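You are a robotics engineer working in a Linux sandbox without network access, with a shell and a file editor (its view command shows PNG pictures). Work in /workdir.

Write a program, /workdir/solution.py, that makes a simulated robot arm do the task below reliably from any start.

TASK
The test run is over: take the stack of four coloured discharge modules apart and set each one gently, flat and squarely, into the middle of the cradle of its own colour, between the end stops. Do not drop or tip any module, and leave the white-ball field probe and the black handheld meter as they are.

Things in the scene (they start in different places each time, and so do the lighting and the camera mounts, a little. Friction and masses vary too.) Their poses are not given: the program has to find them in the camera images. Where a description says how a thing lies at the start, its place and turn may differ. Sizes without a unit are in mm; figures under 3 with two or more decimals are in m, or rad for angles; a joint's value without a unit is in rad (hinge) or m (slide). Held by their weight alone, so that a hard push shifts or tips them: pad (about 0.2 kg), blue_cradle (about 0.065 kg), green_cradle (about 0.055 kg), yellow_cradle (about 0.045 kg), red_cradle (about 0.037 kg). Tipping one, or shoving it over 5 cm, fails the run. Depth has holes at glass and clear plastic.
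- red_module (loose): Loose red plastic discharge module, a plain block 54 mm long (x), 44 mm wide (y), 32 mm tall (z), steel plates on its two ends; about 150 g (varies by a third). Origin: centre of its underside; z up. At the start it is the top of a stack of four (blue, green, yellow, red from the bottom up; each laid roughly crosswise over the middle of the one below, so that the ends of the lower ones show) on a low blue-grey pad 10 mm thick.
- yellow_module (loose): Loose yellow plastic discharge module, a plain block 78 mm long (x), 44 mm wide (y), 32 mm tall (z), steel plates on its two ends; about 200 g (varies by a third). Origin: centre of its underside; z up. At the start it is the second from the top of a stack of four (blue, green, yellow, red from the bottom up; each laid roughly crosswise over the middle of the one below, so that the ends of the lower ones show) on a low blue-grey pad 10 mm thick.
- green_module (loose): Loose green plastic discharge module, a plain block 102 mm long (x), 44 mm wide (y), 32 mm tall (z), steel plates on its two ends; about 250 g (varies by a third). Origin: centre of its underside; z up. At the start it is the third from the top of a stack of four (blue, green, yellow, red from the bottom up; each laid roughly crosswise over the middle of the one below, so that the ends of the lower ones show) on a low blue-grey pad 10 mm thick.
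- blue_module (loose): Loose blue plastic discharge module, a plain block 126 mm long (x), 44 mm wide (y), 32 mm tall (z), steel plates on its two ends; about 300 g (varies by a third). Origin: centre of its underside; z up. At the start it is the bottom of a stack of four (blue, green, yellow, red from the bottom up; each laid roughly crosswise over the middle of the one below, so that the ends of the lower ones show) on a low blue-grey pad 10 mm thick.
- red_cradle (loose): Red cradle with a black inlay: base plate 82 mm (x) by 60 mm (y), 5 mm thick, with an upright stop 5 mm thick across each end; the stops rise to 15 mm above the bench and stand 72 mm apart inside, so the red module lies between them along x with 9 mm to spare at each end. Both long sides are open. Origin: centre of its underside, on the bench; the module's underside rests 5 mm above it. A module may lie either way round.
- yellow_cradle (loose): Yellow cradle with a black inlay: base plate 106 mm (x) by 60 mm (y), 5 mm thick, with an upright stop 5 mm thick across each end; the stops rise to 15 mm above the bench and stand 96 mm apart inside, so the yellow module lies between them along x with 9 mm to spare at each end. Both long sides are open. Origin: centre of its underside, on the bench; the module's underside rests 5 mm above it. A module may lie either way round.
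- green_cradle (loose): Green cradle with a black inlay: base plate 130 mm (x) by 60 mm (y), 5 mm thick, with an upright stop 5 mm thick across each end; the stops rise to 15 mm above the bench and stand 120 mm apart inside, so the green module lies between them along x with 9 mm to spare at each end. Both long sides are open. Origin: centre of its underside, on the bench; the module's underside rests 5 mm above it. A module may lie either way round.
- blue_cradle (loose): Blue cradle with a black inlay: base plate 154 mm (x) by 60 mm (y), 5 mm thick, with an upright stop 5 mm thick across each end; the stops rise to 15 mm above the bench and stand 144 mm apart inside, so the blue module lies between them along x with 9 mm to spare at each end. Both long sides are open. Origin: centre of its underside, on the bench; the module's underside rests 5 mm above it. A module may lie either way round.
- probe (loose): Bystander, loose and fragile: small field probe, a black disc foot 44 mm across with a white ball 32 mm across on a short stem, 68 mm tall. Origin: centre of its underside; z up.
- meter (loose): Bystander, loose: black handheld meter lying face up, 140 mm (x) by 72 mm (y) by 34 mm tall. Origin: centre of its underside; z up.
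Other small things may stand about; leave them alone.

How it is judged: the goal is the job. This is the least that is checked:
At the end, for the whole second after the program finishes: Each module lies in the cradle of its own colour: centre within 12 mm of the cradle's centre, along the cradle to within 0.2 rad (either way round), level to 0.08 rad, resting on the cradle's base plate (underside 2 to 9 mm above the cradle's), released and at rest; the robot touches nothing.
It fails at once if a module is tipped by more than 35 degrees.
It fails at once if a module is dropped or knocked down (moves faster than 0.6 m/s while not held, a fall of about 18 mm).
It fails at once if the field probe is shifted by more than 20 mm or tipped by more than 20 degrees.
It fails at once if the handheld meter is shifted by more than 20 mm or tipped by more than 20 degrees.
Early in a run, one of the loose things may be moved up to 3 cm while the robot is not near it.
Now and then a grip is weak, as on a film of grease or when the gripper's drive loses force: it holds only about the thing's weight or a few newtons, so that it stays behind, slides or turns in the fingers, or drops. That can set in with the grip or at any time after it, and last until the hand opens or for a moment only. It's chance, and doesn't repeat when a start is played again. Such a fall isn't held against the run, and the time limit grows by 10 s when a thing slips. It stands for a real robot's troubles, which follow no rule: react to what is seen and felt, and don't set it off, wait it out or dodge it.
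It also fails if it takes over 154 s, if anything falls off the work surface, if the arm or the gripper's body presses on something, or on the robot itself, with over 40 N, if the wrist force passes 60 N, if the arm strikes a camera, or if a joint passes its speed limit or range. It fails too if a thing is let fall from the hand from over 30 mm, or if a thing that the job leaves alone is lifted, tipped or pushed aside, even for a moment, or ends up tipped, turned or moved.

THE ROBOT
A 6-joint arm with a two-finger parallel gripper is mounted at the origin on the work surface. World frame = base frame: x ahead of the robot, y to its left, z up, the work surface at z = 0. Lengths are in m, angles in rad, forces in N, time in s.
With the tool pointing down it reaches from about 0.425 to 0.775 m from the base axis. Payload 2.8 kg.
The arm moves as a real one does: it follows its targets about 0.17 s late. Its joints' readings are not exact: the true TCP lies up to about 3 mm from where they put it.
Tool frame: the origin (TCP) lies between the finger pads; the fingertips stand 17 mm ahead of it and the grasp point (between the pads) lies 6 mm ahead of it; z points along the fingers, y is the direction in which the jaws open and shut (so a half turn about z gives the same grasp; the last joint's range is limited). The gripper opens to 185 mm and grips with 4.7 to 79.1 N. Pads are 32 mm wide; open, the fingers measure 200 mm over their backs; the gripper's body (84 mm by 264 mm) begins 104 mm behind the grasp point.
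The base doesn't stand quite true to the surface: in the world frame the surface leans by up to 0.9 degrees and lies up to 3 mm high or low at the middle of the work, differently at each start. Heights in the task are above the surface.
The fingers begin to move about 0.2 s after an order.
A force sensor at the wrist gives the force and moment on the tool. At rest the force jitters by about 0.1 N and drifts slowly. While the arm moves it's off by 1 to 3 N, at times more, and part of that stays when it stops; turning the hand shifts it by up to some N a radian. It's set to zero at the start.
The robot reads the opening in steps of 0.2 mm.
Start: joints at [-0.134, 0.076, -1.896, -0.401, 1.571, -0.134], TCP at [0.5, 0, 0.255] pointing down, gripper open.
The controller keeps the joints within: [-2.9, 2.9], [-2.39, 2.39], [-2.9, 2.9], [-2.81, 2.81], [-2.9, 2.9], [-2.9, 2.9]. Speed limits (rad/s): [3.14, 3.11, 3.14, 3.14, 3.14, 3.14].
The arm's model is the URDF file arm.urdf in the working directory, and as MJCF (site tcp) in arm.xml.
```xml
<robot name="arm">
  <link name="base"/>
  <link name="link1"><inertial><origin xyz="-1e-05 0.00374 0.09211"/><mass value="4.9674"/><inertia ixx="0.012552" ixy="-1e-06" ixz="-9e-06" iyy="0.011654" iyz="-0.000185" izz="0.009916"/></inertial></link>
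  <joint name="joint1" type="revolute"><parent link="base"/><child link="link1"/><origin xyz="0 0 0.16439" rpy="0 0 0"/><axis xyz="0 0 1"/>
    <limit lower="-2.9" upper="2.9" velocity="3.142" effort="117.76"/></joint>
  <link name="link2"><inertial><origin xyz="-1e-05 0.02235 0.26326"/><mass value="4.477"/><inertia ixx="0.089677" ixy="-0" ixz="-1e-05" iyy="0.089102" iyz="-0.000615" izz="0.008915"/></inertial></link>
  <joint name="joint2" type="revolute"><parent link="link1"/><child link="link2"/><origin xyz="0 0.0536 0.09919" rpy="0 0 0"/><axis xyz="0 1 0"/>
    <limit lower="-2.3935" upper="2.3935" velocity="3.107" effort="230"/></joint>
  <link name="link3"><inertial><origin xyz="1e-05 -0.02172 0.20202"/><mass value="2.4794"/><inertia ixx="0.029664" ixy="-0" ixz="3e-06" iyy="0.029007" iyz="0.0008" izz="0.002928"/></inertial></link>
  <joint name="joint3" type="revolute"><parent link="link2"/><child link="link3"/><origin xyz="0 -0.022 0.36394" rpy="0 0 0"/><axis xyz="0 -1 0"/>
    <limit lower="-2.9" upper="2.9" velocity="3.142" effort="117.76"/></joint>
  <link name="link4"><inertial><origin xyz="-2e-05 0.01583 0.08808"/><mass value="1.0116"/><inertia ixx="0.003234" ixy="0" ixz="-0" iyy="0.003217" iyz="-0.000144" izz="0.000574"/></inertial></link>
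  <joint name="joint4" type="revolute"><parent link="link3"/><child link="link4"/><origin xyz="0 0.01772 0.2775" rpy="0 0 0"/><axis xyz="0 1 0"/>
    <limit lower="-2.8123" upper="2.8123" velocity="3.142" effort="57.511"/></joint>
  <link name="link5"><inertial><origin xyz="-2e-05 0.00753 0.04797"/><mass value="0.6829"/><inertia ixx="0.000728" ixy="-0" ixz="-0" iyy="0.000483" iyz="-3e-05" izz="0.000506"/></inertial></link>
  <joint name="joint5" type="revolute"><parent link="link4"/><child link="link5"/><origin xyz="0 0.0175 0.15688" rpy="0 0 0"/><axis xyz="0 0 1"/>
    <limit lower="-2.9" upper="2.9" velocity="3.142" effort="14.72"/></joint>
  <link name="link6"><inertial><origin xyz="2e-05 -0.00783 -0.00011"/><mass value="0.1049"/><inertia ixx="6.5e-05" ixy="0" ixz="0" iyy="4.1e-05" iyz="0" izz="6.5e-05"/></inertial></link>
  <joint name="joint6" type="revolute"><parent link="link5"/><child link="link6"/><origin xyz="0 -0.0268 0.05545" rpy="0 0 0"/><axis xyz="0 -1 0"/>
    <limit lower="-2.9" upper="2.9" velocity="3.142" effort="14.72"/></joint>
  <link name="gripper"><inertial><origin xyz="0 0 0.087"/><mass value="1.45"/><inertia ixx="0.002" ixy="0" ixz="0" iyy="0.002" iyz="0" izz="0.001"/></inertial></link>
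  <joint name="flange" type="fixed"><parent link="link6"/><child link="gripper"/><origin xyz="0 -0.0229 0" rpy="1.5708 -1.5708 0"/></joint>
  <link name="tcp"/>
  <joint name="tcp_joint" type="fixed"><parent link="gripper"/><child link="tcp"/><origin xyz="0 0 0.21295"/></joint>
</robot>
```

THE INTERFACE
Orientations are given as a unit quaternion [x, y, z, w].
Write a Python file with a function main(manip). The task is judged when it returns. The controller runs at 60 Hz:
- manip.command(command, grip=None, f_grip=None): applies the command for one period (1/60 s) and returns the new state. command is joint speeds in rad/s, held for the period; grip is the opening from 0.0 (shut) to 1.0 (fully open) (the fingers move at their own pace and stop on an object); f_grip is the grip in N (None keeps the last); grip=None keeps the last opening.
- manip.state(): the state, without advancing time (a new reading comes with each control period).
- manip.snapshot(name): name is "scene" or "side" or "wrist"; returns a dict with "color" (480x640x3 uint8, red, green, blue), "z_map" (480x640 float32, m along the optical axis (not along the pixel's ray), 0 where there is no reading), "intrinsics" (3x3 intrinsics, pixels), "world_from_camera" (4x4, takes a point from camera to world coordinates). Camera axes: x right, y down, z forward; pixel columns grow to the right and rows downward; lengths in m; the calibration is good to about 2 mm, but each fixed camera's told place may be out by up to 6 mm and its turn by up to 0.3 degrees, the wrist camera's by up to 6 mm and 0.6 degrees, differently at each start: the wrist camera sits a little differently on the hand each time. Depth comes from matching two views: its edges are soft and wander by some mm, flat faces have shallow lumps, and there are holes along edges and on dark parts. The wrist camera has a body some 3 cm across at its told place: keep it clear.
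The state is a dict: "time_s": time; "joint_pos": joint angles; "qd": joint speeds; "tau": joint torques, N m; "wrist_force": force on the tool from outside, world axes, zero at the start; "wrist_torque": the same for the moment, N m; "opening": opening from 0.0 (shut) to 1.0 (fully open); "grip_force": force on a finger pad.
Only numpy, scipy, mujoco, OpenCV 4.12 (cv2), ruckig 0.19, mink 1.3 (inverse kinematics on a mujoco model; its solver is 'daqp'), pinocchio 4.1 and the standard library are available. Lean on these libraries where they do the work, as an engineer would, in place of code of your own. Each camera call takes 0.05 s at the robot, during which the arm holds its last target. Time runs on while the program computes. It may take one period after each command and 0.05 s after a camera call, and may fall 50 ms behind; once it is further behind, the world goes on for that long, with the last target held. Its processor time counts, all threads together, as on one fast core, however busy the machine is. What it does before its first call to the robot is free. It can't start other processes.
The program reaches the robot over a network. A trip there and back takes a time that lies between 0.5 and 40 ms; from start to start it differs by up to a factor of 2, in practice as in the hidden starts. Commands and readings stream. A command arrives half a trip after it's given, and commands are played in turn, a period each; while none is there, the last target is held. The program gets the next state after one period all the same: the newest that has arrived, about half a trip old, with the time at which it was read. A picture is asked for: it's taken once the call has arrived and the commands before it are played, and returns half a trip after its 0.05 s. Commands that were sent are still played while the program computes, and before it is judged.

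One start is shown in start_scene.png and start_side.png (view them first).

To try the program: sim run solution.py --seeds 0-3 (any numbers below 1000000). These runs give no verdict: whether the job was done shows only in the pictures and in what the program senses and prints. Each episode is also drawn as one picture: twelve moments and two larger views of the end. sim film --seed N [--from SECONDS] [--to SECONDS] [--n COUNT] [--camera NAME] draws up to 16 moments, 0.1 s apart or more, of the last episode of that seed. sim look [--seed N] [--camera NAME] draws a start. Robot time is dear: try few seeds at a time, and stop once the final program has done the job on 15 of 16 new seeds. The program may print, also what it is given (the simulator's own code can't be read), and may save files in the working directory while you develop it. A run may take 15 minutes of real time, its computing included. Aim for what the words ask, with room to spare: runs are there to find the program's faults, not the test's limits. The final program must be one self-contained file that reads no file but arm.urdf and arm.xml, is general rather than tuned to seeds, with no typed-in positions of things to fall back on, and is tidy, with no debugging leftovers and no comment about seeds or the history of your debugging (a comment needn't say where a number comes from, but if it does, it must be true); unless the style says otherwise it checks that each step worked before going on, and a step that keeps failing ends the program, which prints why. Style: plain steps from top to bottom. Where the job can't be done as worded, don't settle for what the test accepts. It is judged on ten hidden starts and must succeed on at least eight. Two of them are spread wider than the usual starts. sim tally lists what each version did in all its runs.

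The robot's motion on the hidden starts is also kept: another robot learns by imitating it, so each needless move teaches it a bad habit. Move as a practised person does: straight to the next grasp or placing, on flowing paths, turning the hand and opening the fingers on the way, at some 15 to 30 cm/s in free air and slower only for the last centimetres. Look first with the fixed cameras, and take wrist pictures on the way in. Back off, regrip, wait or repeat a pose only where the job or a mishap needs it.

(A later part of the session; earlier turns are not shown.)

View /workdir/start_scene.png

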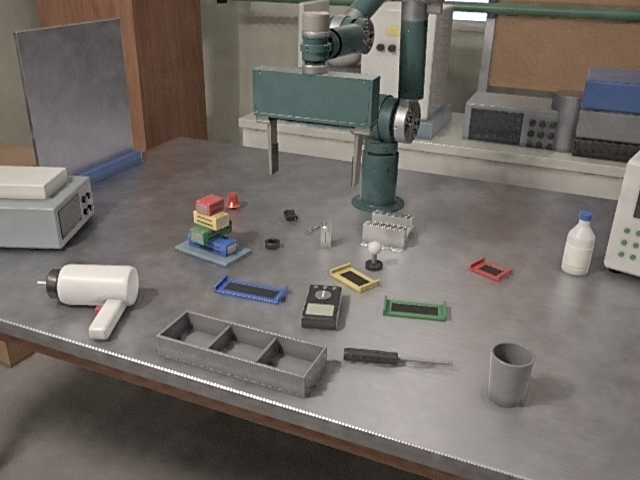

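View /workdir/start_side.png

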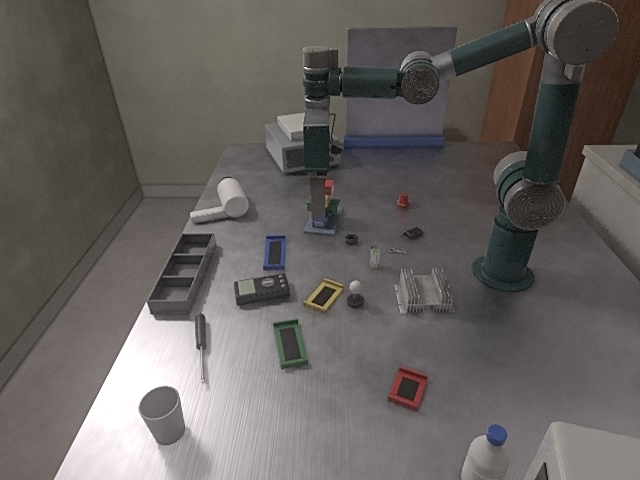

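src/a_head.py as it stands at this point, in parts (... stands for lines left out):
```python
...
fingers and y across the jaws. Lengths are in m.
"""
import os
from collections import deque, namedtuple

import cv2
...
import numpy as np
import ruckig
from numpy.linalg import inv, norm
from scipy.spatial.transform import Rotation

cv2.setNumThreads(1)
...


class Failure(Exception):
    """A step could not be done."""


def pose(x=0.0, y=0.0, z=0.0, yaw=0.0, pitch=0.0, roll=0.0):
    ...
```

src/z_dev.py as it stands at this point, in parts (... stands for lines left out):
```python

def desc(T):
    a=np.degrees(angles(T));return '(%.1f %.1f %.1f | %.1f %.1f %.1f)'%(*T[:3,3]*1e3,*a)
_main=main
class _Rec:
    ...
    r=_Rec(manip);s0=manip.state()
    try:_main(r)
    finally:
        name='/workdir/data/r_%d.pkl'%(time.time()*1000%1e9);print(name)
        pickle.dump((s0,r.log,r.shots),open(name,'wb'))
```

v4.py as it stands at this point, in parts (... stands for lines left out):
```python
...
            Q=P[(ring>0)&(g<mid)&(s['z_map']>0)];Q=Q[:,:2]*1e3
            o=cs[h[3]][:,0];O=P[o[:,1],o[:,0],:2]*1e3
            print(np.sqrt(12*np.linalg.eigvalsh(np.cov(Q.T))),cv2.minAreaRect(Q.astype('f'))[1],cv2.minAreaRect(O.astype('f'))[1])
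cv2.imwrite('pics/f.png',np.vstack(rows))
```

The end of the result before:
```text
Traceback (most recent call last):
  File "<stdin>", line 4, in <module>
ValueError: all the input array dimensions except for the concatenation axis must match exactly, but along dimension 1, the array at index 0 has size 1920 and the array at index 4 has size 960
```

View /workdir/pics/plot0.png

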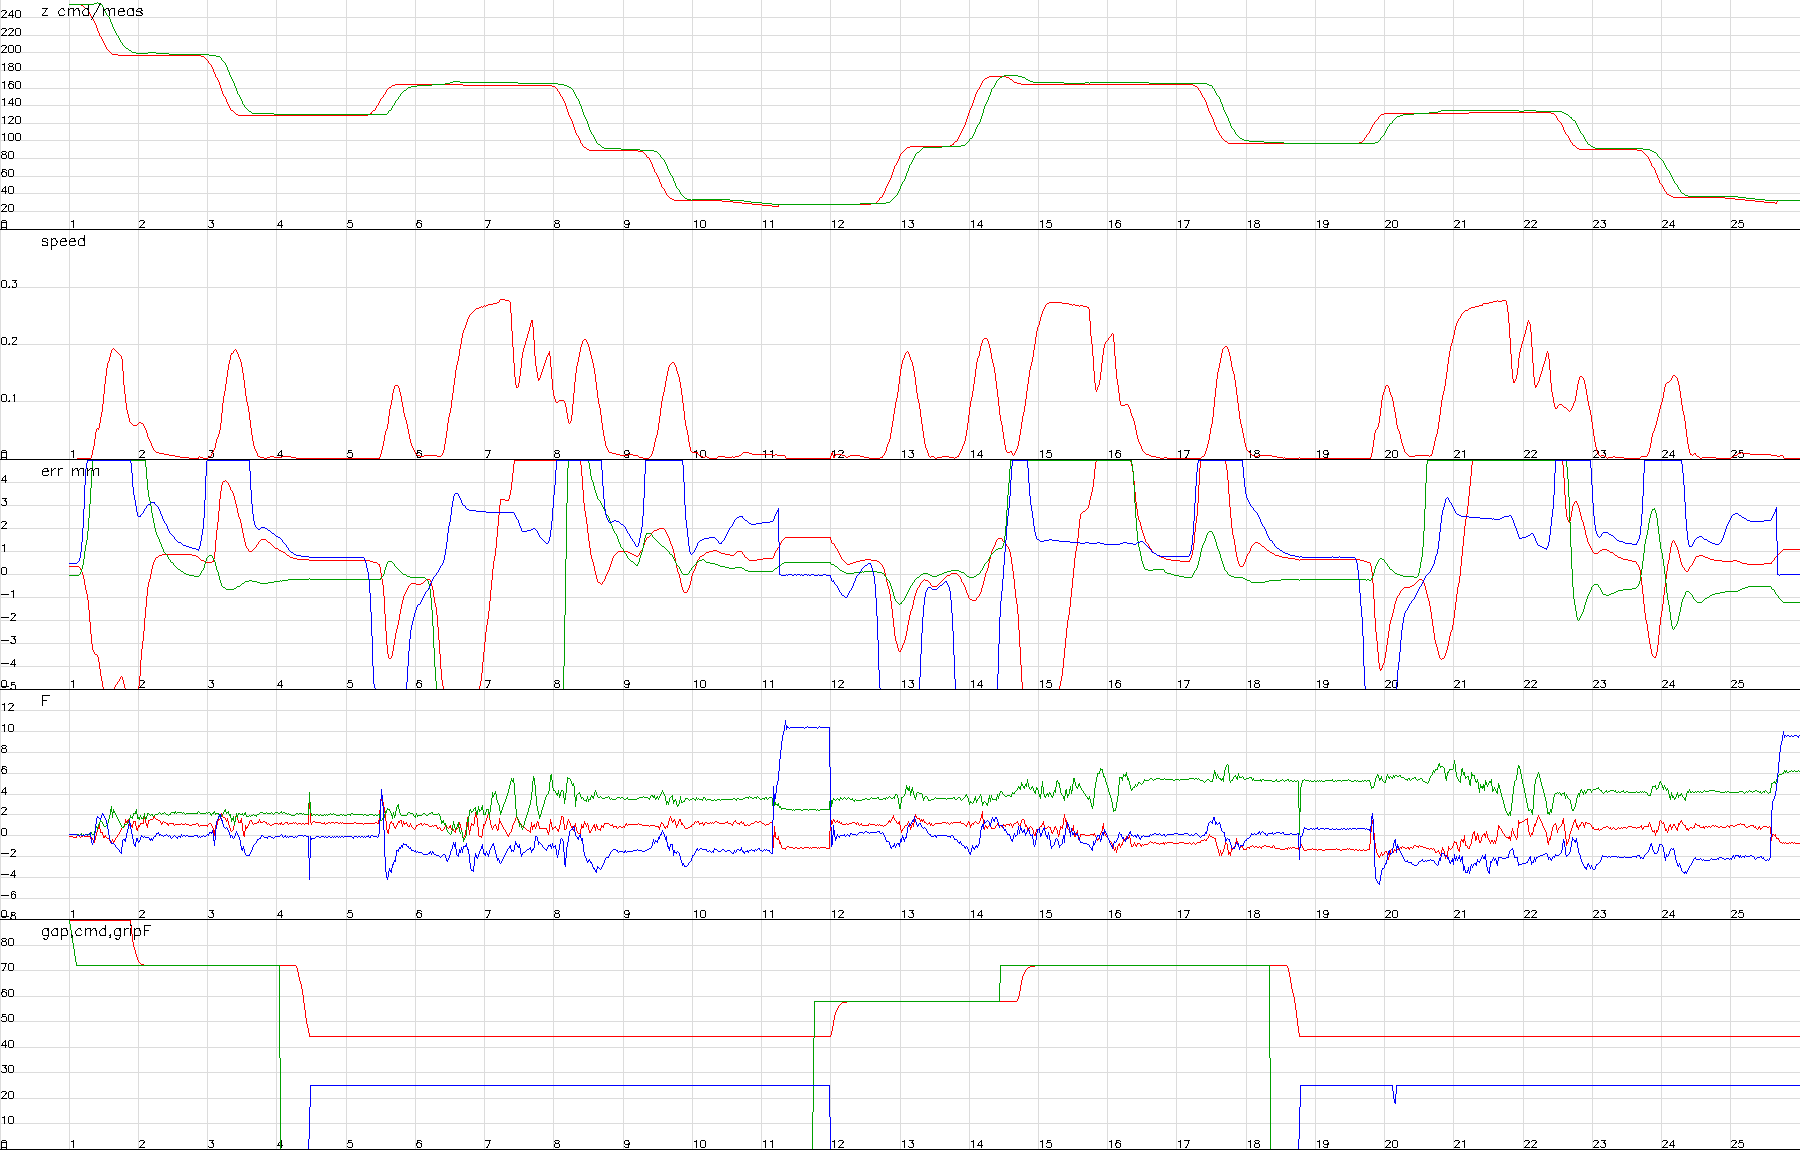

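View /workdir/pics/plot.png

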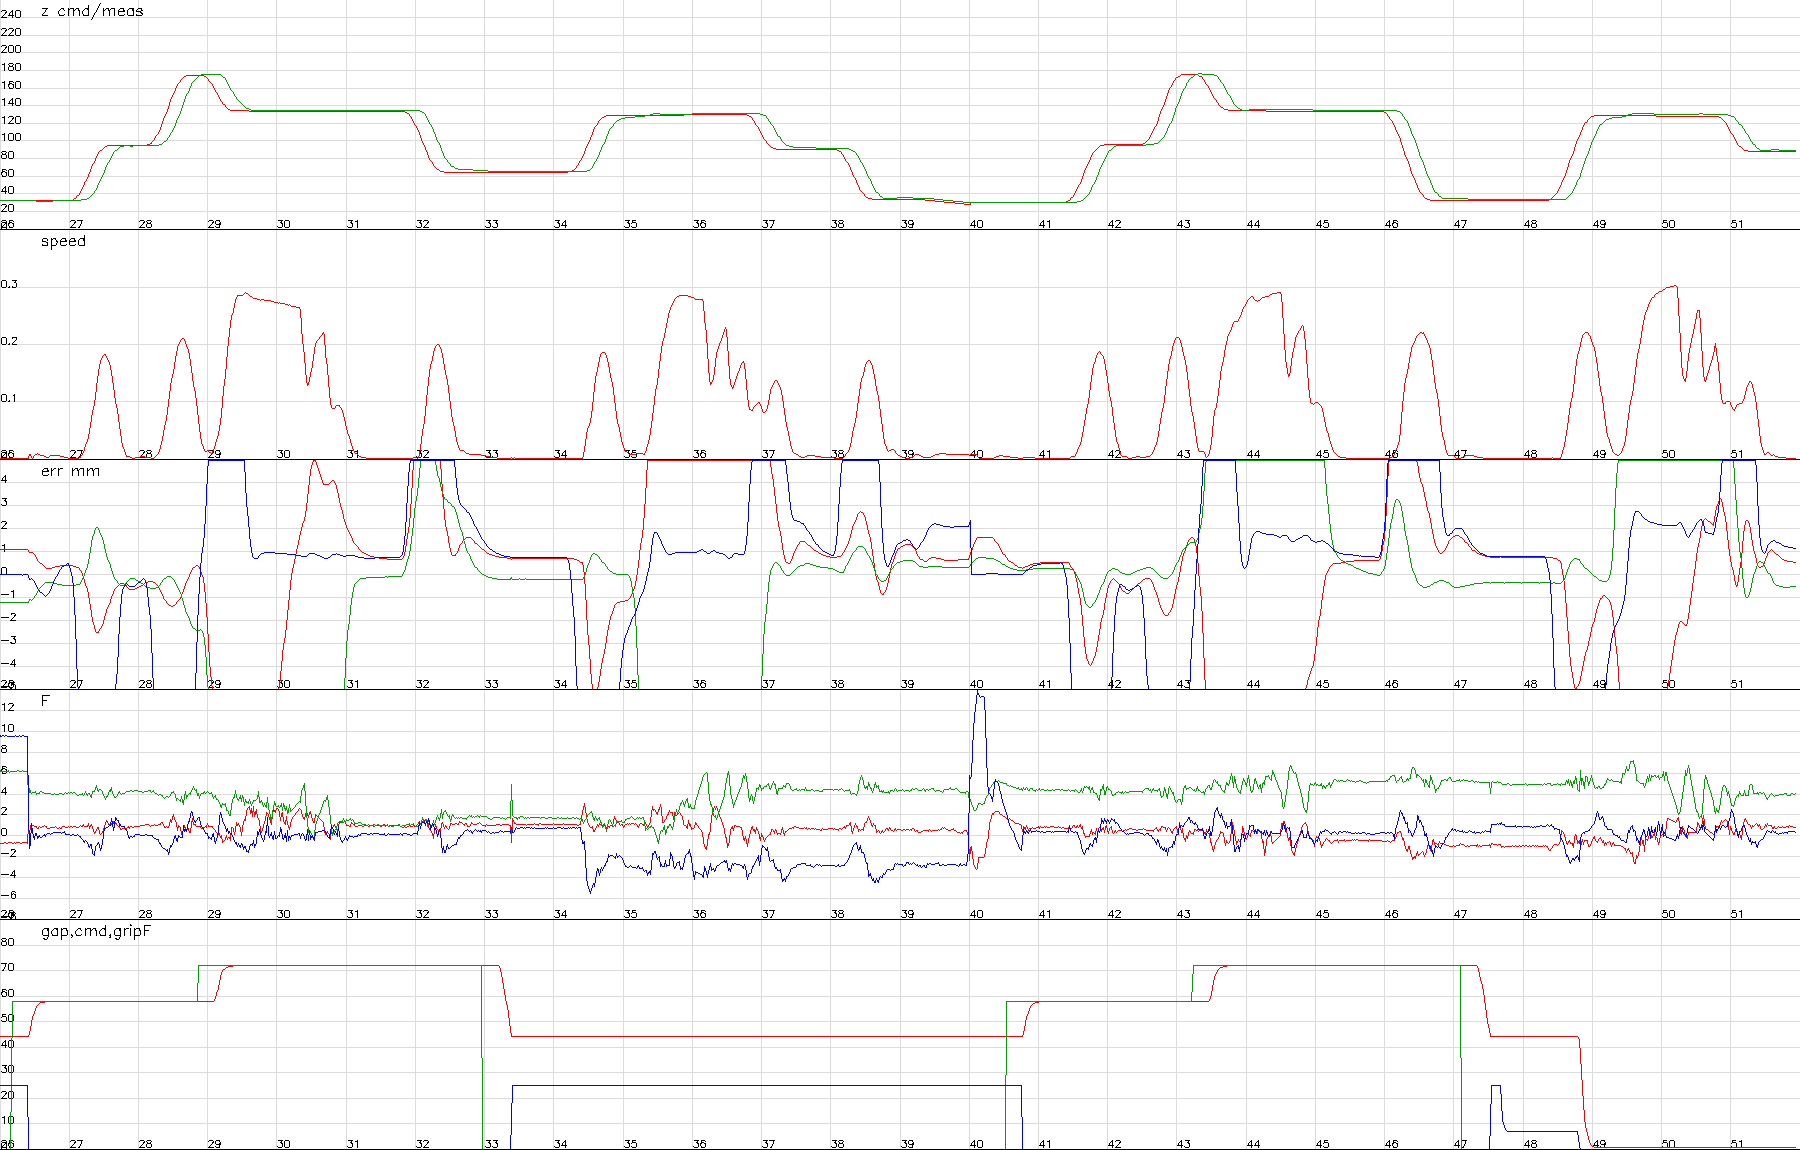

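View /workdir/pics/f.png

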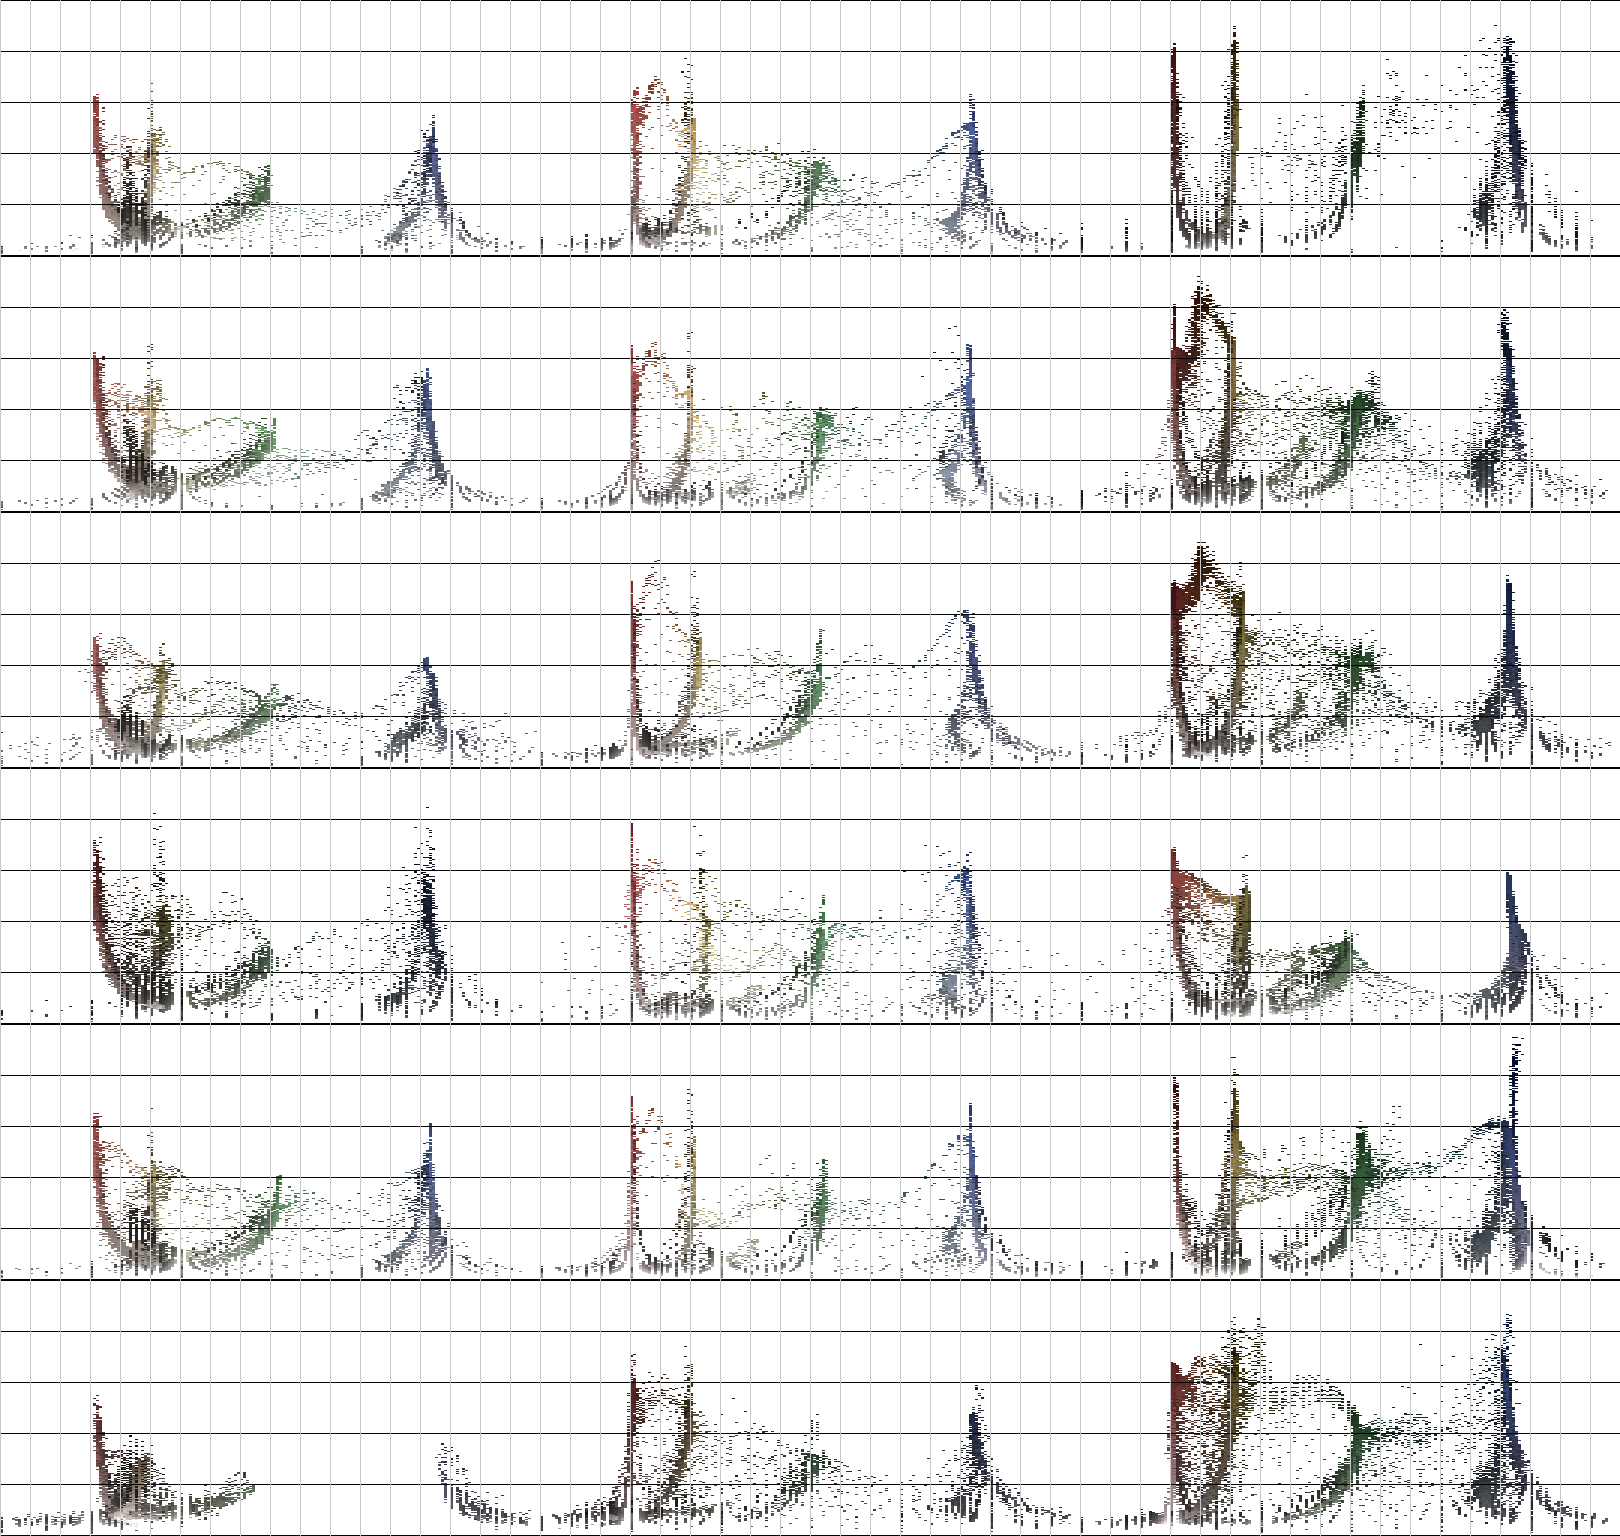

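```bash
cd /workdir; rm data/r_*.pkl; python - <<'E'
s=open('src/b_see.py').read()
s=s[:s.index('def blobs(')]
s=s.replace('''def module_shape(colour, length=None, width=WIDTH):
    half = (length or LENGTH[colour]) / 2
    return Shape(colour, [(-half, half, width / 2, -0.014, 0)], None, -0.014, 0.012)''','''def module_shape(colour):
    half = LENGTH[colour] / 2
    return Shape(colour, [(-half, half, WIDTH / 2, -0.014, 0)], None, -0.014, 0.012)''')
s=s.replace('''    return found if found.agreement > 0.7 and found.seen > 0.2 else None
''','''    return found.pose if found.agreement > 0.7 and found.seen > 0.18 else None


def measure_cradle(view, colour, guess, reach=0.05, turn=0.35):
    """The top of a cradle's plate, near a guess; None if it is not there."""
    return measure(view, cradle_shape(colour), guess, reach, turn)


def measure_module(view, colour, guess, reach=0.045, turn=0.45):
    """The top face of a module near a guess, whatever its height and tilt; None if it is
    not there. The face is the largest upward plane of the module's colour."""
    points = view.points(4, colour)[0]
    points = apply(inv(guess), points[points[:, 2] > STOP + 0.006])
    points = points[(norm(points[:, :2], axis=1) < LENGTH[colour] / 2 + reach)
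                    & (np.abs(points[:, 2]) < 0.05)]
    if len(points) < 25:
        return None
    triples = points[np.random.default_rng(0).integers(len(points), size=(60, 3))]
    normals = np.cross(triples[:, 1] - triples[:, 0], triples[:, 2] - triples[:, 0])
    normals *= np.sign(normals[:, 2:]) / (norm(normals, axis=1, keepdims=True) + 1e-12)
    on_plane = np.abs(np.einsum("kj,knj->kn", normals, points - triples[:, :1])) < 0.002
    k = np.argmax(on_plane.sum(axis=1) * (normals[:, 2] > 0.7))
    if normals[k, 2] <= 0.7:
        return None
    face = guess @ plane_pose([0, 0, triples[k, 0] @ normals[k] / normals[k, 2]], normals[k])
    return measure(view, module_shape(colour), face, reach, turn)
''')
s=s.replace('''        self.wrist_fix = inv(told) @ world_from_hand @ mount
''','''        self.mount, self.wrist_fix = mount, inv(told) @ world_from_hand @ mount
''')
s=s.rstrip()+'''

    def look_all(self):
        return [self.look(name) for name in ("scene", "side", "wrist")]

    def hand(self, wrist_view):
        """Where the hand was when the picture was taken."""
        return wrist_view.camera @ inv(self.mount)


def patches(views, colour, low, high):
    """The patches of a colour within reach and between two heights: (x, y, top) of each."""
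    points = np.vstack([view.points(2, colour)[0] for view in views])
    radius = norm(points[:, :2], axis=1)
    points = points[(radius > 0.28) & (radius < 0.88) & (points[:, 2] > low) & (points[:, 2] < high)]
    cells = ((points[:, :2] + 0.9) / 0.01).astype(int)
    grid = np.zeros((181, 181), np.uint8)
    grid[cells[:, 0], cells[:, 1]] = 1
    _, labels = cv2.connectedComponents(cv2.dilate(grid, np.ones((3, 3), np.uint8)))
    label = labels[cells[:, 0], cells[:, 1]]
    counts = np.bincount(label)
    groups = [points[label == k] for k in np.argsort(-counts)[:4] if counts[k] >= 8]
    return [(*np.percentile(g[:, :2], [5, 95], axis=0).mean(axis=0), np.percentile(g[:, 2], 75))
            for g in groups]


def best_match(views, shape, guess, reach=0.04, turn=np.pi / 2, cell=0.004):
    """The pose from the view that shows the thing best, and the vote of all views for it."""
    matches = [match(view, shape, guess, reach, turn, cell) for view in views]
    votes = [m.seen * m.agreement ** 2 for m in matches]
    return matches[np.argmax(votes)].pose, sum(votes)


def search(views, shape, places):
    """The level pose that fits best among rough places (x, y, z); None if none fits."""
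    found = [best_match(views, shape, pose(*place)) for place in places]
    face, vote = max(found, key=lambda f: f[1], default=(None, 0))
    return face if vote > 0.3 else None


def find_cradle(views, colour):
    return search(views, cradle_shape(colour),
                  [(x, y, PLATE) for x, y, _ in patches(views, colour, -0.01, STOP + 0.005)])


def find_module(views, colour):
    return search(views, module_shape(colour), patches(views, colour, STOP + 0.009, 0.16))


def find_stack(views):
    """The top faces of the stacked modules. The long bottom one tells which way they lie."""
    top = PAD + 4 * HEIGHT
    red = search(views, module_shape("red"),
                 [(x, y, top) for x, y, _ in patches(views, "red", top - 0.02, top + 0.015)])
    if red is None:
        raise Failure("the stack is not in sight")
    blue, _ = best_match(views, module_shape("blue"), pose(*red[:2, 3], PAD + HEIGHT), 0.025)
    crosswise = pose(*red[:3, 3], angles(blue)[0] + np.pi / 2)
    red, _ = best_match(views, module_shape("red"), crosswise, 0.025, 0.6, 0.002)
    return {colour: red @ pose(z=-k * HEIGHT, yaw=k * np.pi / 2) for k, colour in enumerate(COLOURS)}


def find_clutter(views, stack):
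    """Points on whatever stands on the bench besides the stack, one per cubic centimetre."""
    points = np.vstack([view.points(2)[0] for view in views])
    radius = norm(points[:, :2], axis=1)
    points = points[(points[:, 2] > 0.02) & (points[:, 2] < 0.21) & (radius > 0.2) & (radius < 0.98)
                    & (norm(points[:, :2] - stack[:2, 3], axis=1) > 0.075)]
    cells = (points / 0.01 + [100, 100, 0]).astype(int) @ [40000, 200, 1]
    _, first, counts = np.unique(cells, return_index=True, return_counts=True)
    return points[first[counts >= 2]]


'''
open('src/b_see.py','w').write(s)

s=open('src/c_move.py').read()
s=s.replace('''        self.goal, self.arrived = np.array(goal), False
''','''        self.arrived = False
        self.now.control_interface = ruckig.ControlInterface.Position
''').replace('''    def halt(self, position):
''','''    def brake(self):
        self.arrived = False
        self.now.control_interface = ruckig.ControlInterface.Velocity

    def halt(self, position):
''')
s=s.replace('''    def force(self, periods=3):
        return np.mean(list(self.forces)[-periods:], axis=0)
''','''    def stop(self):
        """Brake, and let the arm catch up with its target."""
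        self.height.brake()
        self.sweep.brake()
        while not (self.height.arrived and self.sweep.arrived):
            self.tick()
        self.wait(0.2)

    def push(self):
        """How much the upward force on the hand has just grown."""
        return np.mean(list(self.forces)[-2:]) - np.median(self.forces)

    def squeeze(self):
        """The largest force on the pads in the last few periods."""
        return max(self.squeezes)
''').replace('''deque([self.state["wrist_force"]], maxlen=40)''','''deque([0.0], maxlen=40)
        self.squeezes = deque([0.0], maxlen=3)''').replace('''self.forces.append(self.state["wrist_force"])''','''self.forces.append(self.state["wrist_force"][2])
        self.squeezes.append(self.state["grip_force"])''')
s=s.replace('''        self.grip = self.grip_force = None
''','''        self.opening = None
''').replace('''    def fingers(self, gap, force=None):
        self.grip, self.grip_force = gap / STROKE, force
''','''    def fingers(self, gap):
        self.opening = gap / STROKE
''').replace("self.grip, self.grip_force)","self.opening, GRIP_FORCE)").replace('''JOINT_SPEED = 2.6  # rad/s
''','''JOINT_SPEED = 2.6  # rad/s
GRIP_FORCE = 20.0  # N; low enough that a module gives way in the fingers before the wrist is overloaded
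''')
s=s.replace('''    def tick(self):
        """Advance by one control period."""
''','''    def tick(self):
        """Advance by one control period."""
        if self.state["time_s"] > TIME_LIMIT:
            raise Failure("the time is up")
''').replace('''HAND_FROM_TCP =''','''TIME_LIMIT = 190.0  # s
HAND_FROM_TCP =''')
open('src/c_move.py','w').write(s)
s=open('src/a_head.py').read()
s=s.replace('''    """A step could not be done."""
''','''    """The job cannot go on."""


class Mishap(Exception):
    """A step went wrong, and the module has to be fetched again."""
''')
open('src/a_head.py','w').write(s)
E
cat > src/d_task.py <<'E'
# ---------------------------------------------------------------- handling

ATTEMPTS = 5  # for each module
HOVER = 0.055  # the hand comes in this far above a grasp or a placing
CLEARANCE = 0.022  # above whatever is passed on the way
GRASP_DEPTH = 0.015  # of the grasp point below a module's top

# The hand's pose relative to a module's top face, the module's size between the jaws,
# and the gap to come in with.
Grasp = namedtuple("Grasp", "pose width gap")
USUAL_GRASP = Grasp(pose(z=-GRASP_DEPTH), WIDTH, WIDTH + 0.028)


def level(T):
    return pose(*T[:3, 3], angles(T)[0])


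def hand_for(face, grasp):
    """The hand's pose for a grasp. It leans only a little along its wide body."""
    hand = face @ grasp.pose
    yaw, pitch, roll = angles(hand)
    return pose(*hand[:3, 3], yaw, np.clip(pitch, -0.6, 0.6), np.clip(roll, -0.25, 0.25))


def free_grasp(view, colour, face):
    """The first grasp, starting with the usual one, whose fingers meet nothing on the way down."""
    length = LENGTH[colour]
    points = apply(inv(face), view.points(3)[0])
    x, y, z = np.abs(points.T)
    points = points[(points[:, 2] > -HEIGHT) & (points[:, 2] < 0.02) & (np.hypot(x, y) < 0.11)
                    & ((x > length / 2 + 0.004) | (y > WIDTH / 2 + 0.004))]
    room = length / 2 - 0.02
    for width, yaw, shifts in ((WIDTH, 0, (0, room / 2, -room / 2)), (length, np.pi / 2, (0,))):
        for depth in (GRASP_DEPTH, 0.006) if width == WIDTH else (0.006,):
            for shift, spare in product(shifts, (0.028, 0.012)):
                grasp = Grasp(pose(shift, 0, -depth, yaw), width, width + spare)
                x, y, z = apply(inv(grasp.pose), points).T
                hits = (np.abs(x) < 0.019) & (np.abs(y) < grasp.gap / 2 + 0.012) & (z > -FINGERTIP - 0.002)
                if hits.sum() < 6:
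                    return grasp
    raise Failure(f"there is no room for the fingers beside the {colour} module")


class Job:
    """What is known of the scene, and the steps that move one module."""

    def __init__(self, manip):
        self.arm = Arm(manip)
        self.cameras = Cameras(manip, self.arm.hand())
        self.arm.stand_on(self.cameras.bench)
        views = self.cameras.first_views
        self.modules = find_stack(views)  # their top faces
        self.cradles = {colour: find_cradle(views, colour) for colour in COLOURS}
        self.clutter = find_clutter(views, self.modules["red"])
        self.colour = None  # of the module being moved
        self.grasp = USUAL_GRASP
        self.held = None  # its top face in the hand frame, while it is in the hand

    # Moving about.

    def tick(self):
        self.arm.tick()
        if self.held is not None and self.arm.gap < self.grasp.width - 0.006:
            raise Mishap("it slipped out of the fingers")

    def wait(self, seconds):
        for _ in range(round(seconds / DT)):
            self.tick()

    def handier(self, face, offset):
        """The face either way round: whichever needs less turning of a hand at face @ offset."""
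        def cost(option):
            _, bearing, yaw, _, _ = self.arm.sweep_goal(option @ offset)
            return abs(yaw - self.arm.sweep.position[2]) + 10 * max(0, abs(yaw - bearing) - 2.2)
        return min(face, face @ pose(yaw=np.pi), key=cost)

    def safe_heights(self, route):
        """The height the hand needs at each point of a route, with what it holds."""
        points, reach, hang = [self.clutter], 0.045, FINGERTIP
        for colour, face in self.modules.items():
            x = LENGTH[colour] / 2
            outline = np.array([(a, b, 0) for a in (-x, 0, x) for b in (-WIDTH / 2, WIDTH / 2)])
            if colour == self.colour and self.held is not None:
                underside = apply(self.held, outline - [0, 0, HEIGHT])
                reach, hang = max(reach, norm(underside[:, :2], axis=1).max()), -underside[:, 2].min()
            else:
                points.append(apply(face, outline))
        points = np.vstack(points)
        distance = cdist(route, points[:, :2])
        under_fingers = np.where(distance < reach + 0.04, points[:, 2], STOP).max(axis=1)
        under_body = np.where(distance < 0.17, points[:, 2], 0).max(axis=1)
        return np.maximum(under_fingers + hang, under_body - BODY) + CLEARANCE

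    def rise_for(self, goal):
        """Rise until the crossing to a goal can begin."""
        arm = self.arm
        route = arm.route(goal)
        heights = self.safe_heights(route)
        start = np.max(heights - 0.5 * norm(route - route[0], axis=1)) - 0.008
        arm.height_to(max(heights.max(), goal[2, 3] + HOVER))
        while arm.z < start:
            self.tick()
            if self.held is not None and arm.squeeze() < 0.5 * GRIP_FORCE:
                return False
        return True

    def cross_to(self, goal):
        """Cross to above a goal, gliding down as the things on the way are passed. Returns
        as the hand slows down, once the goal is out from behind the gripper's body."""
        arm = self.arm
        route = arm.route(goal)
        heights = np.maximum(self.safe_heights(route), goal[2, 3] + HOVER)
        arm.sweep_to(goal)
        while arm.left_to(goal) > 0.015 or (inv(arm.hand()) @ level(goal))[0, 3] < -0.05:
            here = np.argmin(norm(route - arm.route(goal)[0], axis=1))
            z = heights[here:].max()
            glide = (arm.z - z) / (arm.left_to(goal) / SPEED + 0.15)
            arm.height_to(z, RISE_SPEED if z >= arm.z else np.clip(glide, 0.03, RISE_SPEED))
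            self.tick()

    def sink_to(self, goal, above):
        """Line up with a goal and sink to some way above it. Returns before the hand stops."""
        arm = self.arm
        arm.sweep_to(goal)
        while arm.left_to(goal) > 0.015:
            self.tick()
        z = min(arm.z, goal[2, 3] + above)
        arm.height_to(z)
        while arm.z > z + 0.0015:
            self.tick()

    def line_up(self, goal):
        self.arm.sweep_to(goal)
        while self.arm.left_to(goal) > 0.003:
            self.tick()

    def sight(self, measure_thing, guess):
        """A wrist picture and the pose of the thing in it, or None in place of the pose.
        A thing that the hand hides at first comes into view as the arm catches up."""
        for _ in range(3):
            view = self.cameras.look("wrist")
            face = measure_thing(view, self.colour, guess)
            if face is not None:
                break
            self.wait(0.15)
        return view, face

    def look_around(self, find, what):
        """Search with all cameras; if that fails, again with the hand higher up."""
        for z in (self.arm.z, 0.2, 0.32):
            if z > self.arm.z:
                self.arm.height_to(z)
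                while not self.arm.height.arrived:
                    self.tick()
                self.wait(0.2)
            face = find(self.cameras.look_all(), self.colour)
            if face is not None:
                return face
        raise Failure(f"the {self.colour} {what} is not in sight")

    # The steps.

    def approach_module(self, lost):
        """Come in above the module and measure it on the way; gives the picture."""
        arm, colour = self.arm, self.colour
        face = self.handier(self.modules[colour], USUAL_GRASP.pose)
        goal = level(face) @ USUAL_GRASP.pose
        if lost or arm.left_to(goal) > 0.01:
            self.rise_for(goal)
            arm.fingers(USUAL_GRASP.gap)
            self.cross_to(goal)
        view, face = self.sight(partial(measure_module, turn=np.pi / 2 if lost else 0.45), face)
        if face is None:
            raise Mishap("it is not lying upright where it was expected")
        self.modules[colour] = face
        return view

    def grip_module(self, view):
        arm, colour = self.arm, self.colour
        self.grasp = grasp = free_grasp(view, colour, self.modules[colour])
        face = self.handier(self.modules[colour], grasp.pose)
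        if grasp.pose[0, 3] and not np.allclose(face, self.modules[colour]):
            self.grasp = grasp = grasp._replace(pose=pose(-2 * grasp.pose[0, 3]) @ grasp.pose)
        arm.fingers(grasp.gap)
        self.sink_to(hand_for(face, grasp), FINGERTIP - grasp.pose[2, 3] + 0.008)
        closer = measure_module(self.cameras.look("wrist"), colour, face, 0.012, 0.15)
        if closer is None:
            raise Mishap("it is not between the fingers")
        self.modules[colour] = closer
        goal = hand_for(closer, grasp)
        self.line_up(goal)
        while abs(arm.gap - grasp.gap) > 0.004:
            self.tick()
        arm.height_to(goal[2, 3], 0.07)
        while not arm.height.arrived:
            self.tick()
            if arm.push() > 10:
                raise Mishap("the fingers met something on the way down")

        arm.fingers(0)
        deadline = arm.state["time_s"] + 1.2
        while (arm.state["time_s"] < deadline and arm.gap > grasp.width - 0.004
               and (arm.squeeze() < 0.8 * GRIP_FORCE or arm.gap > grasp.width + 0.002)):
            self.tick()
        if abs(arm.gap - grasp.width) > 0.003:
            raise Mishap(f"the fingers closed to {1000 * arm.gap:.0f} mm, not {1000 * grasp.width:.0f}")
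        self.held = inv(grasp.pose)

    def carry_to_cradle(self):
        """Lift the module, cross to its cradle and measure that on the way in."""
        arm, colour = self.arm, self.colour
        for _ in range(3):
            if self.cradles[colour] is None:
                self.cradles[colour] = self.look_around(find_cradle, "cradle")
            offset = pose(z=HEIGHT) @ inv(self.held)
            cradle = self.handier(self.cradles[colour], offset)
            if not self.rise_for(cradle @ offset):
                self.put_back()
            self.cross_to(cradle @ offset)
            view, self.cradles[colour] = self.sight(measure_cradle, cradle)
            if self.cradles[colour] is not None:
                self.check_hold(view)
                return
            arm.stop()
        raise Failure(f"the {colour} cradle cannot be made out from above")

    def check_hold(self, view):
        """Measure how the module sits in the hand: it may have slid or turned."""
        hand = self.cameras.hand(view)
        face = measure_module(view, self.colour, hand @ self.held, 0.015, 0.06)
        if face is not None:
            self.held = inv(hand) @ face

    def put_back(self):
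        """The grip went weak while the module was still over its place: let go of it there."""
        self.arm.stop()
        self.tick()
        self.check_hold(self.cameras.look("wrist"))
        self.touch_down(self.modules[self.colour] @ inv(self.held))
        self.let_go()
        raise Mishap("the grip was weak")

    def touch_down(self, goal):
        """Lower the module until it is felt to rest. False if that happens too high up."""
        arm, z = self.arm, goal[2, 3]
        arm.height_to(z, 0.04)
        while arm.z > z - 0.0039:
            if arm.z < z + 0.0003:
                arm.height_to(z - 0.004, 0.008)
            self.tick()
            above = arm.hand()[2, 3] - z
            if arm.push() > (3 if above < 0.003 else 7):
                arm.height.halt([z + above])
                return above < 0.004
        return True

    def set_into_cradle(self):
        colour = self.colour

        def goal():
            return self.cradles[colour] @ pose(z=HEIGHT) @ inv(self.held)

        for _ in range(3):
            self.sink_to(goal(), STOP - PLATE + 0.006)
            view = self.cameras.look("wrist")
            self.check_hold(view)
            closer = measure_cradle(view, colour, self.cradles[colour], 0.012, 0.1)
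            if closer is not None:
                self.cradles[colour] = closer
            self.line_up(goal())
            if self.touch_down(goal()):
                return
            print(f"{colour} module: it touched too early")
            self.carry_to_cradle()
        raise Failure(f"the {colour} module does not go down into its cradle")

    def let_go(self):
        arm = self.arm
        self.modules[self.colour], self.held = arm.hand() @ self.held, None
        arm.fingers(self.grasp.width + 0.012)
        while arm.gap < self.grasp.width + 0.006:
            self.tick()

    def is_seated(self, view):
        """Whether the picture shows the module flat and square in the middle of its cradle."""
        colour = self.colour
        if self.cradles[colour] is None or norm((self.modules[colour] - self.cradles[colour])[:2, 3]) > 0.04:
            return False
        face = measure_module(view, colour, self.modules[colour], 0.015, 0.15)
        if face is None:
            raise Mishap("it is not where it was left")
        cradle = measure_cradle(view, colour, self.cradles[colour], 0.015, 0.15)
        if cradle is not None:
            self.cradles[colour] = cradle
        self.modules[colour] = face
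        error = inv(self.cradles[colour] @ pose(z=HEIGHT)) @ face
        return (np.all(np.abs(error[:3, 3]) < [0.005, 0.005, 0.003])
                and abs(error[1, 0]) < 0.07 and norm(error[:2, 2]) < 0.04)

    def recover(self):
        """Stop, open the fingers and see where the module is; True if it has moved."""
        arm, colour = self.arm, self.colour
        self.held = None
        arm.fingers(max(arm.gap, self.grasp.width + 0.012))
        arm.stop()
        face = measure_module(self.cameras.look("wrist"), colour, self.modules[colour], 0.02, 0.3)
        self.modules[colour] = self.look_around(find_module, "module") if face is None else face
        return face is None

    def move_module(self, colour):
        self.colour, lost = colour, False
        for _ in range(ATTEMPTS):
            try:
                view = self.approach_module(lost)
                if self.is_seated(view):
                    return
                self.grip_module(view)
                self.carry_to_cradle()
                self.set_into_cradle()
                self.let_go()
                if self.is_seated(self.cameras.look("wrist")):
                    return
                raise Mishap("it does not lie squarely in its cradle")
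            except Mishap as mishap:
                print(f"{colour} module: {mishap}")
                lost = self.recover()
        raise Failure(f"the {colour} module is not in its cradle after {ATTEMPTS} attempts")

    def withdraw(self):
        self.arm.height_to(max(self.arm.z, 0.09))
        while not self.arm.height.arrived:
            self.tick()
        self.wait(0.25)


def main(manip):
    try:
        job = Job(manip)
        for colour in COLOURS:
            job.move_module(colour)
        job.withdraw()
    except Failure as failure:
        print(f"Stopped: {failure}.")
    else:
        print("All four modules lie in their cradles.")
E
sed -i 's/^from collections import deque, namedtuple/&\nfrom functools import partial\nfrom itertools import product/; s/^from scipy.spatial.transform/from scipy.spatial.distance import cdist\n&/' src/a_head.py
cat > src/z_dev.py <<'E'

import pickle,time,zlib
def desc(T):
    if T is None:return 'None'
    a=np.degrees(angles(T));return '(%.1f %.1f %.1f | %.1f %.1f %.1f)'%(*T[:3,3]*1e3,*a)
_main=main;_J=[];_L=[]
class _Rec:
    def __init__(s,m):s.m=m;s.log=[];s.shots=[];s.t=0;s.c=time.process_time();s.slow=[]
    def state(s):return s.m.state()
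    def command(s,c,g=None,f=None):
        d=time.process_time()-s.c
        if d>.045:s.slow.append((round(s.t,1),round(d*1e3)))
        c,g,f=_fault(s,c,g,f)
        st=s.m.command(c,g,f);s.t=st['time_s'];s.log.append((np.array(c),g,st));s.c=time.process_time();return st
    def snapshot(s,n):
        d=s.m.snapshot(n);s.shots.append((n,s.t,d));s.c=time.process_time();return d
def _fault(s,c,g,f):return c,g,f
def _wrap(name):
    fn=globals()[name]
    def w(view,colour,guess,*a,**k):
        r=fn(view,colour,guess,*a,**k)
        _L.append('%5.1f #%d %s %s %s d=%s'%(_R.t,len(_R.shots)-1,name[8:],colour,desc(r),desc(None if r is None else inv(guess)@r)));
        if r is None:_N.append('%.1f%s'%(_R.t,name[8]))
        return r
    globals()[name]=w
_N=[]
_wrap('measure_module');_wrap('measure_cradle')
_i=Job.__init__
def _init(s,m):
    _J.append(s);_i(s,m)
    print('stack',desc(s.modules['red']),'missing',[c for c in COLOURS if s.cradles[c] is None],'radii',[round(norm(p[:2,3]),2) for p in s.cradles.values() if p is not None])
Job.__init__=_init
_s=Job.is_seated
def _seat(s,v):
    r=_s(s,v);c=s.colour
    if s.cradles[c] is not None and norm((s.modules[c]-s.cradles[c])[:2,3])<.04:print(' %.1f %s seated=%s'%(_R.t,c,r),desc(inv(s.cradles[c]@pose(z=HEIGHT))@s.modules[c]))
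    return r
Job.is_seated=_seat
_g=Job.touch_down
def _td(s,g):
    r=_g(s,g);print(' %.1f touch at %.1f push %.1f held'%(_R.t,(s.arm.hand()[2,3]-g[2,3])*1e3,s.arm.push()),desc(s.held));return r
Job.touch_down=_td
def main(manip):
    global _R
    np.set_printoptions(precision=4,suppress=True,linewidth=170)
    _R=r=_Rec(manip);s0=manip.state()
    try:
        _main(r)
        for n in('scene','side','wrist'):r.snapshot(n)
    finally:
        name='/workdir/data/r_%d'%(time.time()*1000%1e7);print(name,'t=%.1f'%r.t,'slow',r.slow,'none',_N)
        gf=[(round(l[2]['time_s'],2),round(l[2]['grip_force'],1)) for l in r.log if l[1]==0 and .5<l[2]['grip_force']<15 and l[2]['opening']>.2]
        if len(gf)>6:print('weak',gf[:3],gf[-1],len(gf))
        open(name+'.txt','w').write('\n'.join(_L))
        j=_J[0]
        pickle.dump((s0,r.log,getattr(j,'modules',None),getattr(j,'cradles',None),getattr(j,'clutter',None)),open(name+'.pk','wb'))
        for k in range(0,len(r.shots),25):pickle.dump(r.shots[k:k+25],open(name+'.s%d'%(k//25),'wb'))
E
sh mk.sh; cat > t1.py <<'E'
import pickle,glob,time
import solution as S
from solution import *
m=mujoco.MjModel.from_xml_path('arm.xml');D=mujoco.MjData(m)
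class M:
    def __init__(s,d):s.d=d
    def snapshot(s,n):return s.d[n]
    def state(s):return s.d['state']
def desc(T):return '(%.0f %.0f %.0f | %.0f)'%(*T[:3,3]*1e3,np.degrees(angles(T)[0])%180)
ims=[]
for f in sorted(glob.glob('data/g_*.pkl')):
    d=pickle.load(open(f,'rb'));t=time.process_time();j=Job(M(d));print('%.2fs'%(time.process_time()-t),desc(j.modules['red']),len(j.clutter),desc(find_module(j.cameras.first_views,'red')))
    V=j.cameras.first_views
    for c in COLOURS:print('  ',c,[(round(x,2),round(y,2),round(best_match(V,cradle_shape(c),pose(x,y,PLATE))[1],2)) for x,y,_ in np.array(patches(V,c,-.01,.02)).tolist()].__repr__().replace('np.float64',''))
    im=np.zeros((400,600,3),np.uint8)
    for p in j.clutter[np.argsort(j.clutter[:,2])]:cv2.circle(im,(int(300+p[1]*380),int(p[0]*380)),2,cv2.applyColorMap(np.uint8([[p[2]/.21*255]]),cv2.COLORMAP_TURBO)[0,0].tolist(),-1)
    p=j.modules['red'][:3,3];cv2.circle(im,(int(300+p[1]*380),int(p[0]*380)),28,(255,255,255))
    ims.append(im)
cv2.imwrite('pics/f.png',np.vstack([np.hstack(ims[:3]),np.hstack(ims[3:])]))
E
python t1.py
```

View /workdir/pics/f.png

```text
0.69s (321 297 138 | 2) 2733 (305 291 138 | 2)
   red [(0.51, -0.28, (1.49)), (-0.03, -0.73, (0.15)), (0.24, -0.35, (0.46))]
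   yellow [(0.67, 0.11, (1.62)), (-0.23, -0.77, (0.09)), (-0.03, -0.75, (0.03))]
   green [(0.37, -0.32, (1.46))]
   blue [(0.43, -0.11, (1.64)), (0.33, 0.29, (0.34)), (0.14, -0.84, (0.24))]
0.68s (518 175 138 | 11) 2942 (518 174 138 | 12)
   red [(0.47, 0.0, (1.71)), (-0.04, -0.76, (0.18)), (0.23, -0.36, (0.49))]
   yellow [(0.44, -0.35, (1.1)), (-0.1, -0.81, (0.25)), (0.11, -0.64, (0.15)), (-0.32, -0.35, (0.11))]
   green [(0.62, -0.32, (1.16))]
   blue [(0.52, 0.17, (0.33)), (0.4, 0.4, (1.25)), (0.14, -0.84, (0.25))]
0.64s (616 -200 138 | 174) 3047 (616 -200 138 | 175)
   red [(0.58, 0.31, (1.69)), (-0.05, -0.73, (0.15)), (0.22, -0.36, (0.5))]
   yellow [(0.49, -0.12, (1.6))]
   green [(0.32, 0.38, (1.43))]
   blue [(0.63, -0.15, (0.29)), (0.33, -0.27, (0.82)), (0.15, -0.83, (0.2)), (0.57, -0.27, (0.05))]
0.74s (524 -38 138 | 42) 3020 (524 -38 139 | 44)
   red [(0.53, 0.31, (1.88)), (0.04, -0.68, (0.14)), (0.24, -0.35, (0.46)), (0.8, -0.25, (0.06))]
   yellow [(0.46, -0.41, (0.65)), (0.31, -0.54, (0.05)), (0.06, -0.63, (0.11)), (-0.11, -0.77, (0.07))]
   green [(0.36, 0.23, (1.46))]
   blue [(0.58, -0.35, (1.29)), (0.17, -0.82, (0.19)), (0.52, -0.01, (0.4))]
0.60s (454 -360 138 | 9) 2929 (446 -363 135 | 11)
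   red [(0.44, 0.25, (1.62)), (-0.03, -0.74, (0.11)), (0.25, -0.36, (0.34))]
   yellow [(0.59, -0.05, (1.54))]
   green [(0.69, -0.13, (1.81))]
   blue [(0.54, 0.21, (2.07)), (0.45, -0.34, (0.29)), (0.18, -0.83, (0.2))]
0.61s (472 247 138 | 148) 2790 (472 247 138 | 149)
   red [(0.65, -0.11, (2.07)), (-0.15, -0.8, (0.17)), (0.22, -0.37, (0.17)), (0.09, -0.68, (0.12))]
   yellow [(0.64, 0.25, (2.06))]
   green [(0.55, -0.0, (1.77))]
   blue [(0.39, -0.34, (1.4)), (0.48, 0.24, (0.23)), (0.14, -0.84, (0.25))]
```

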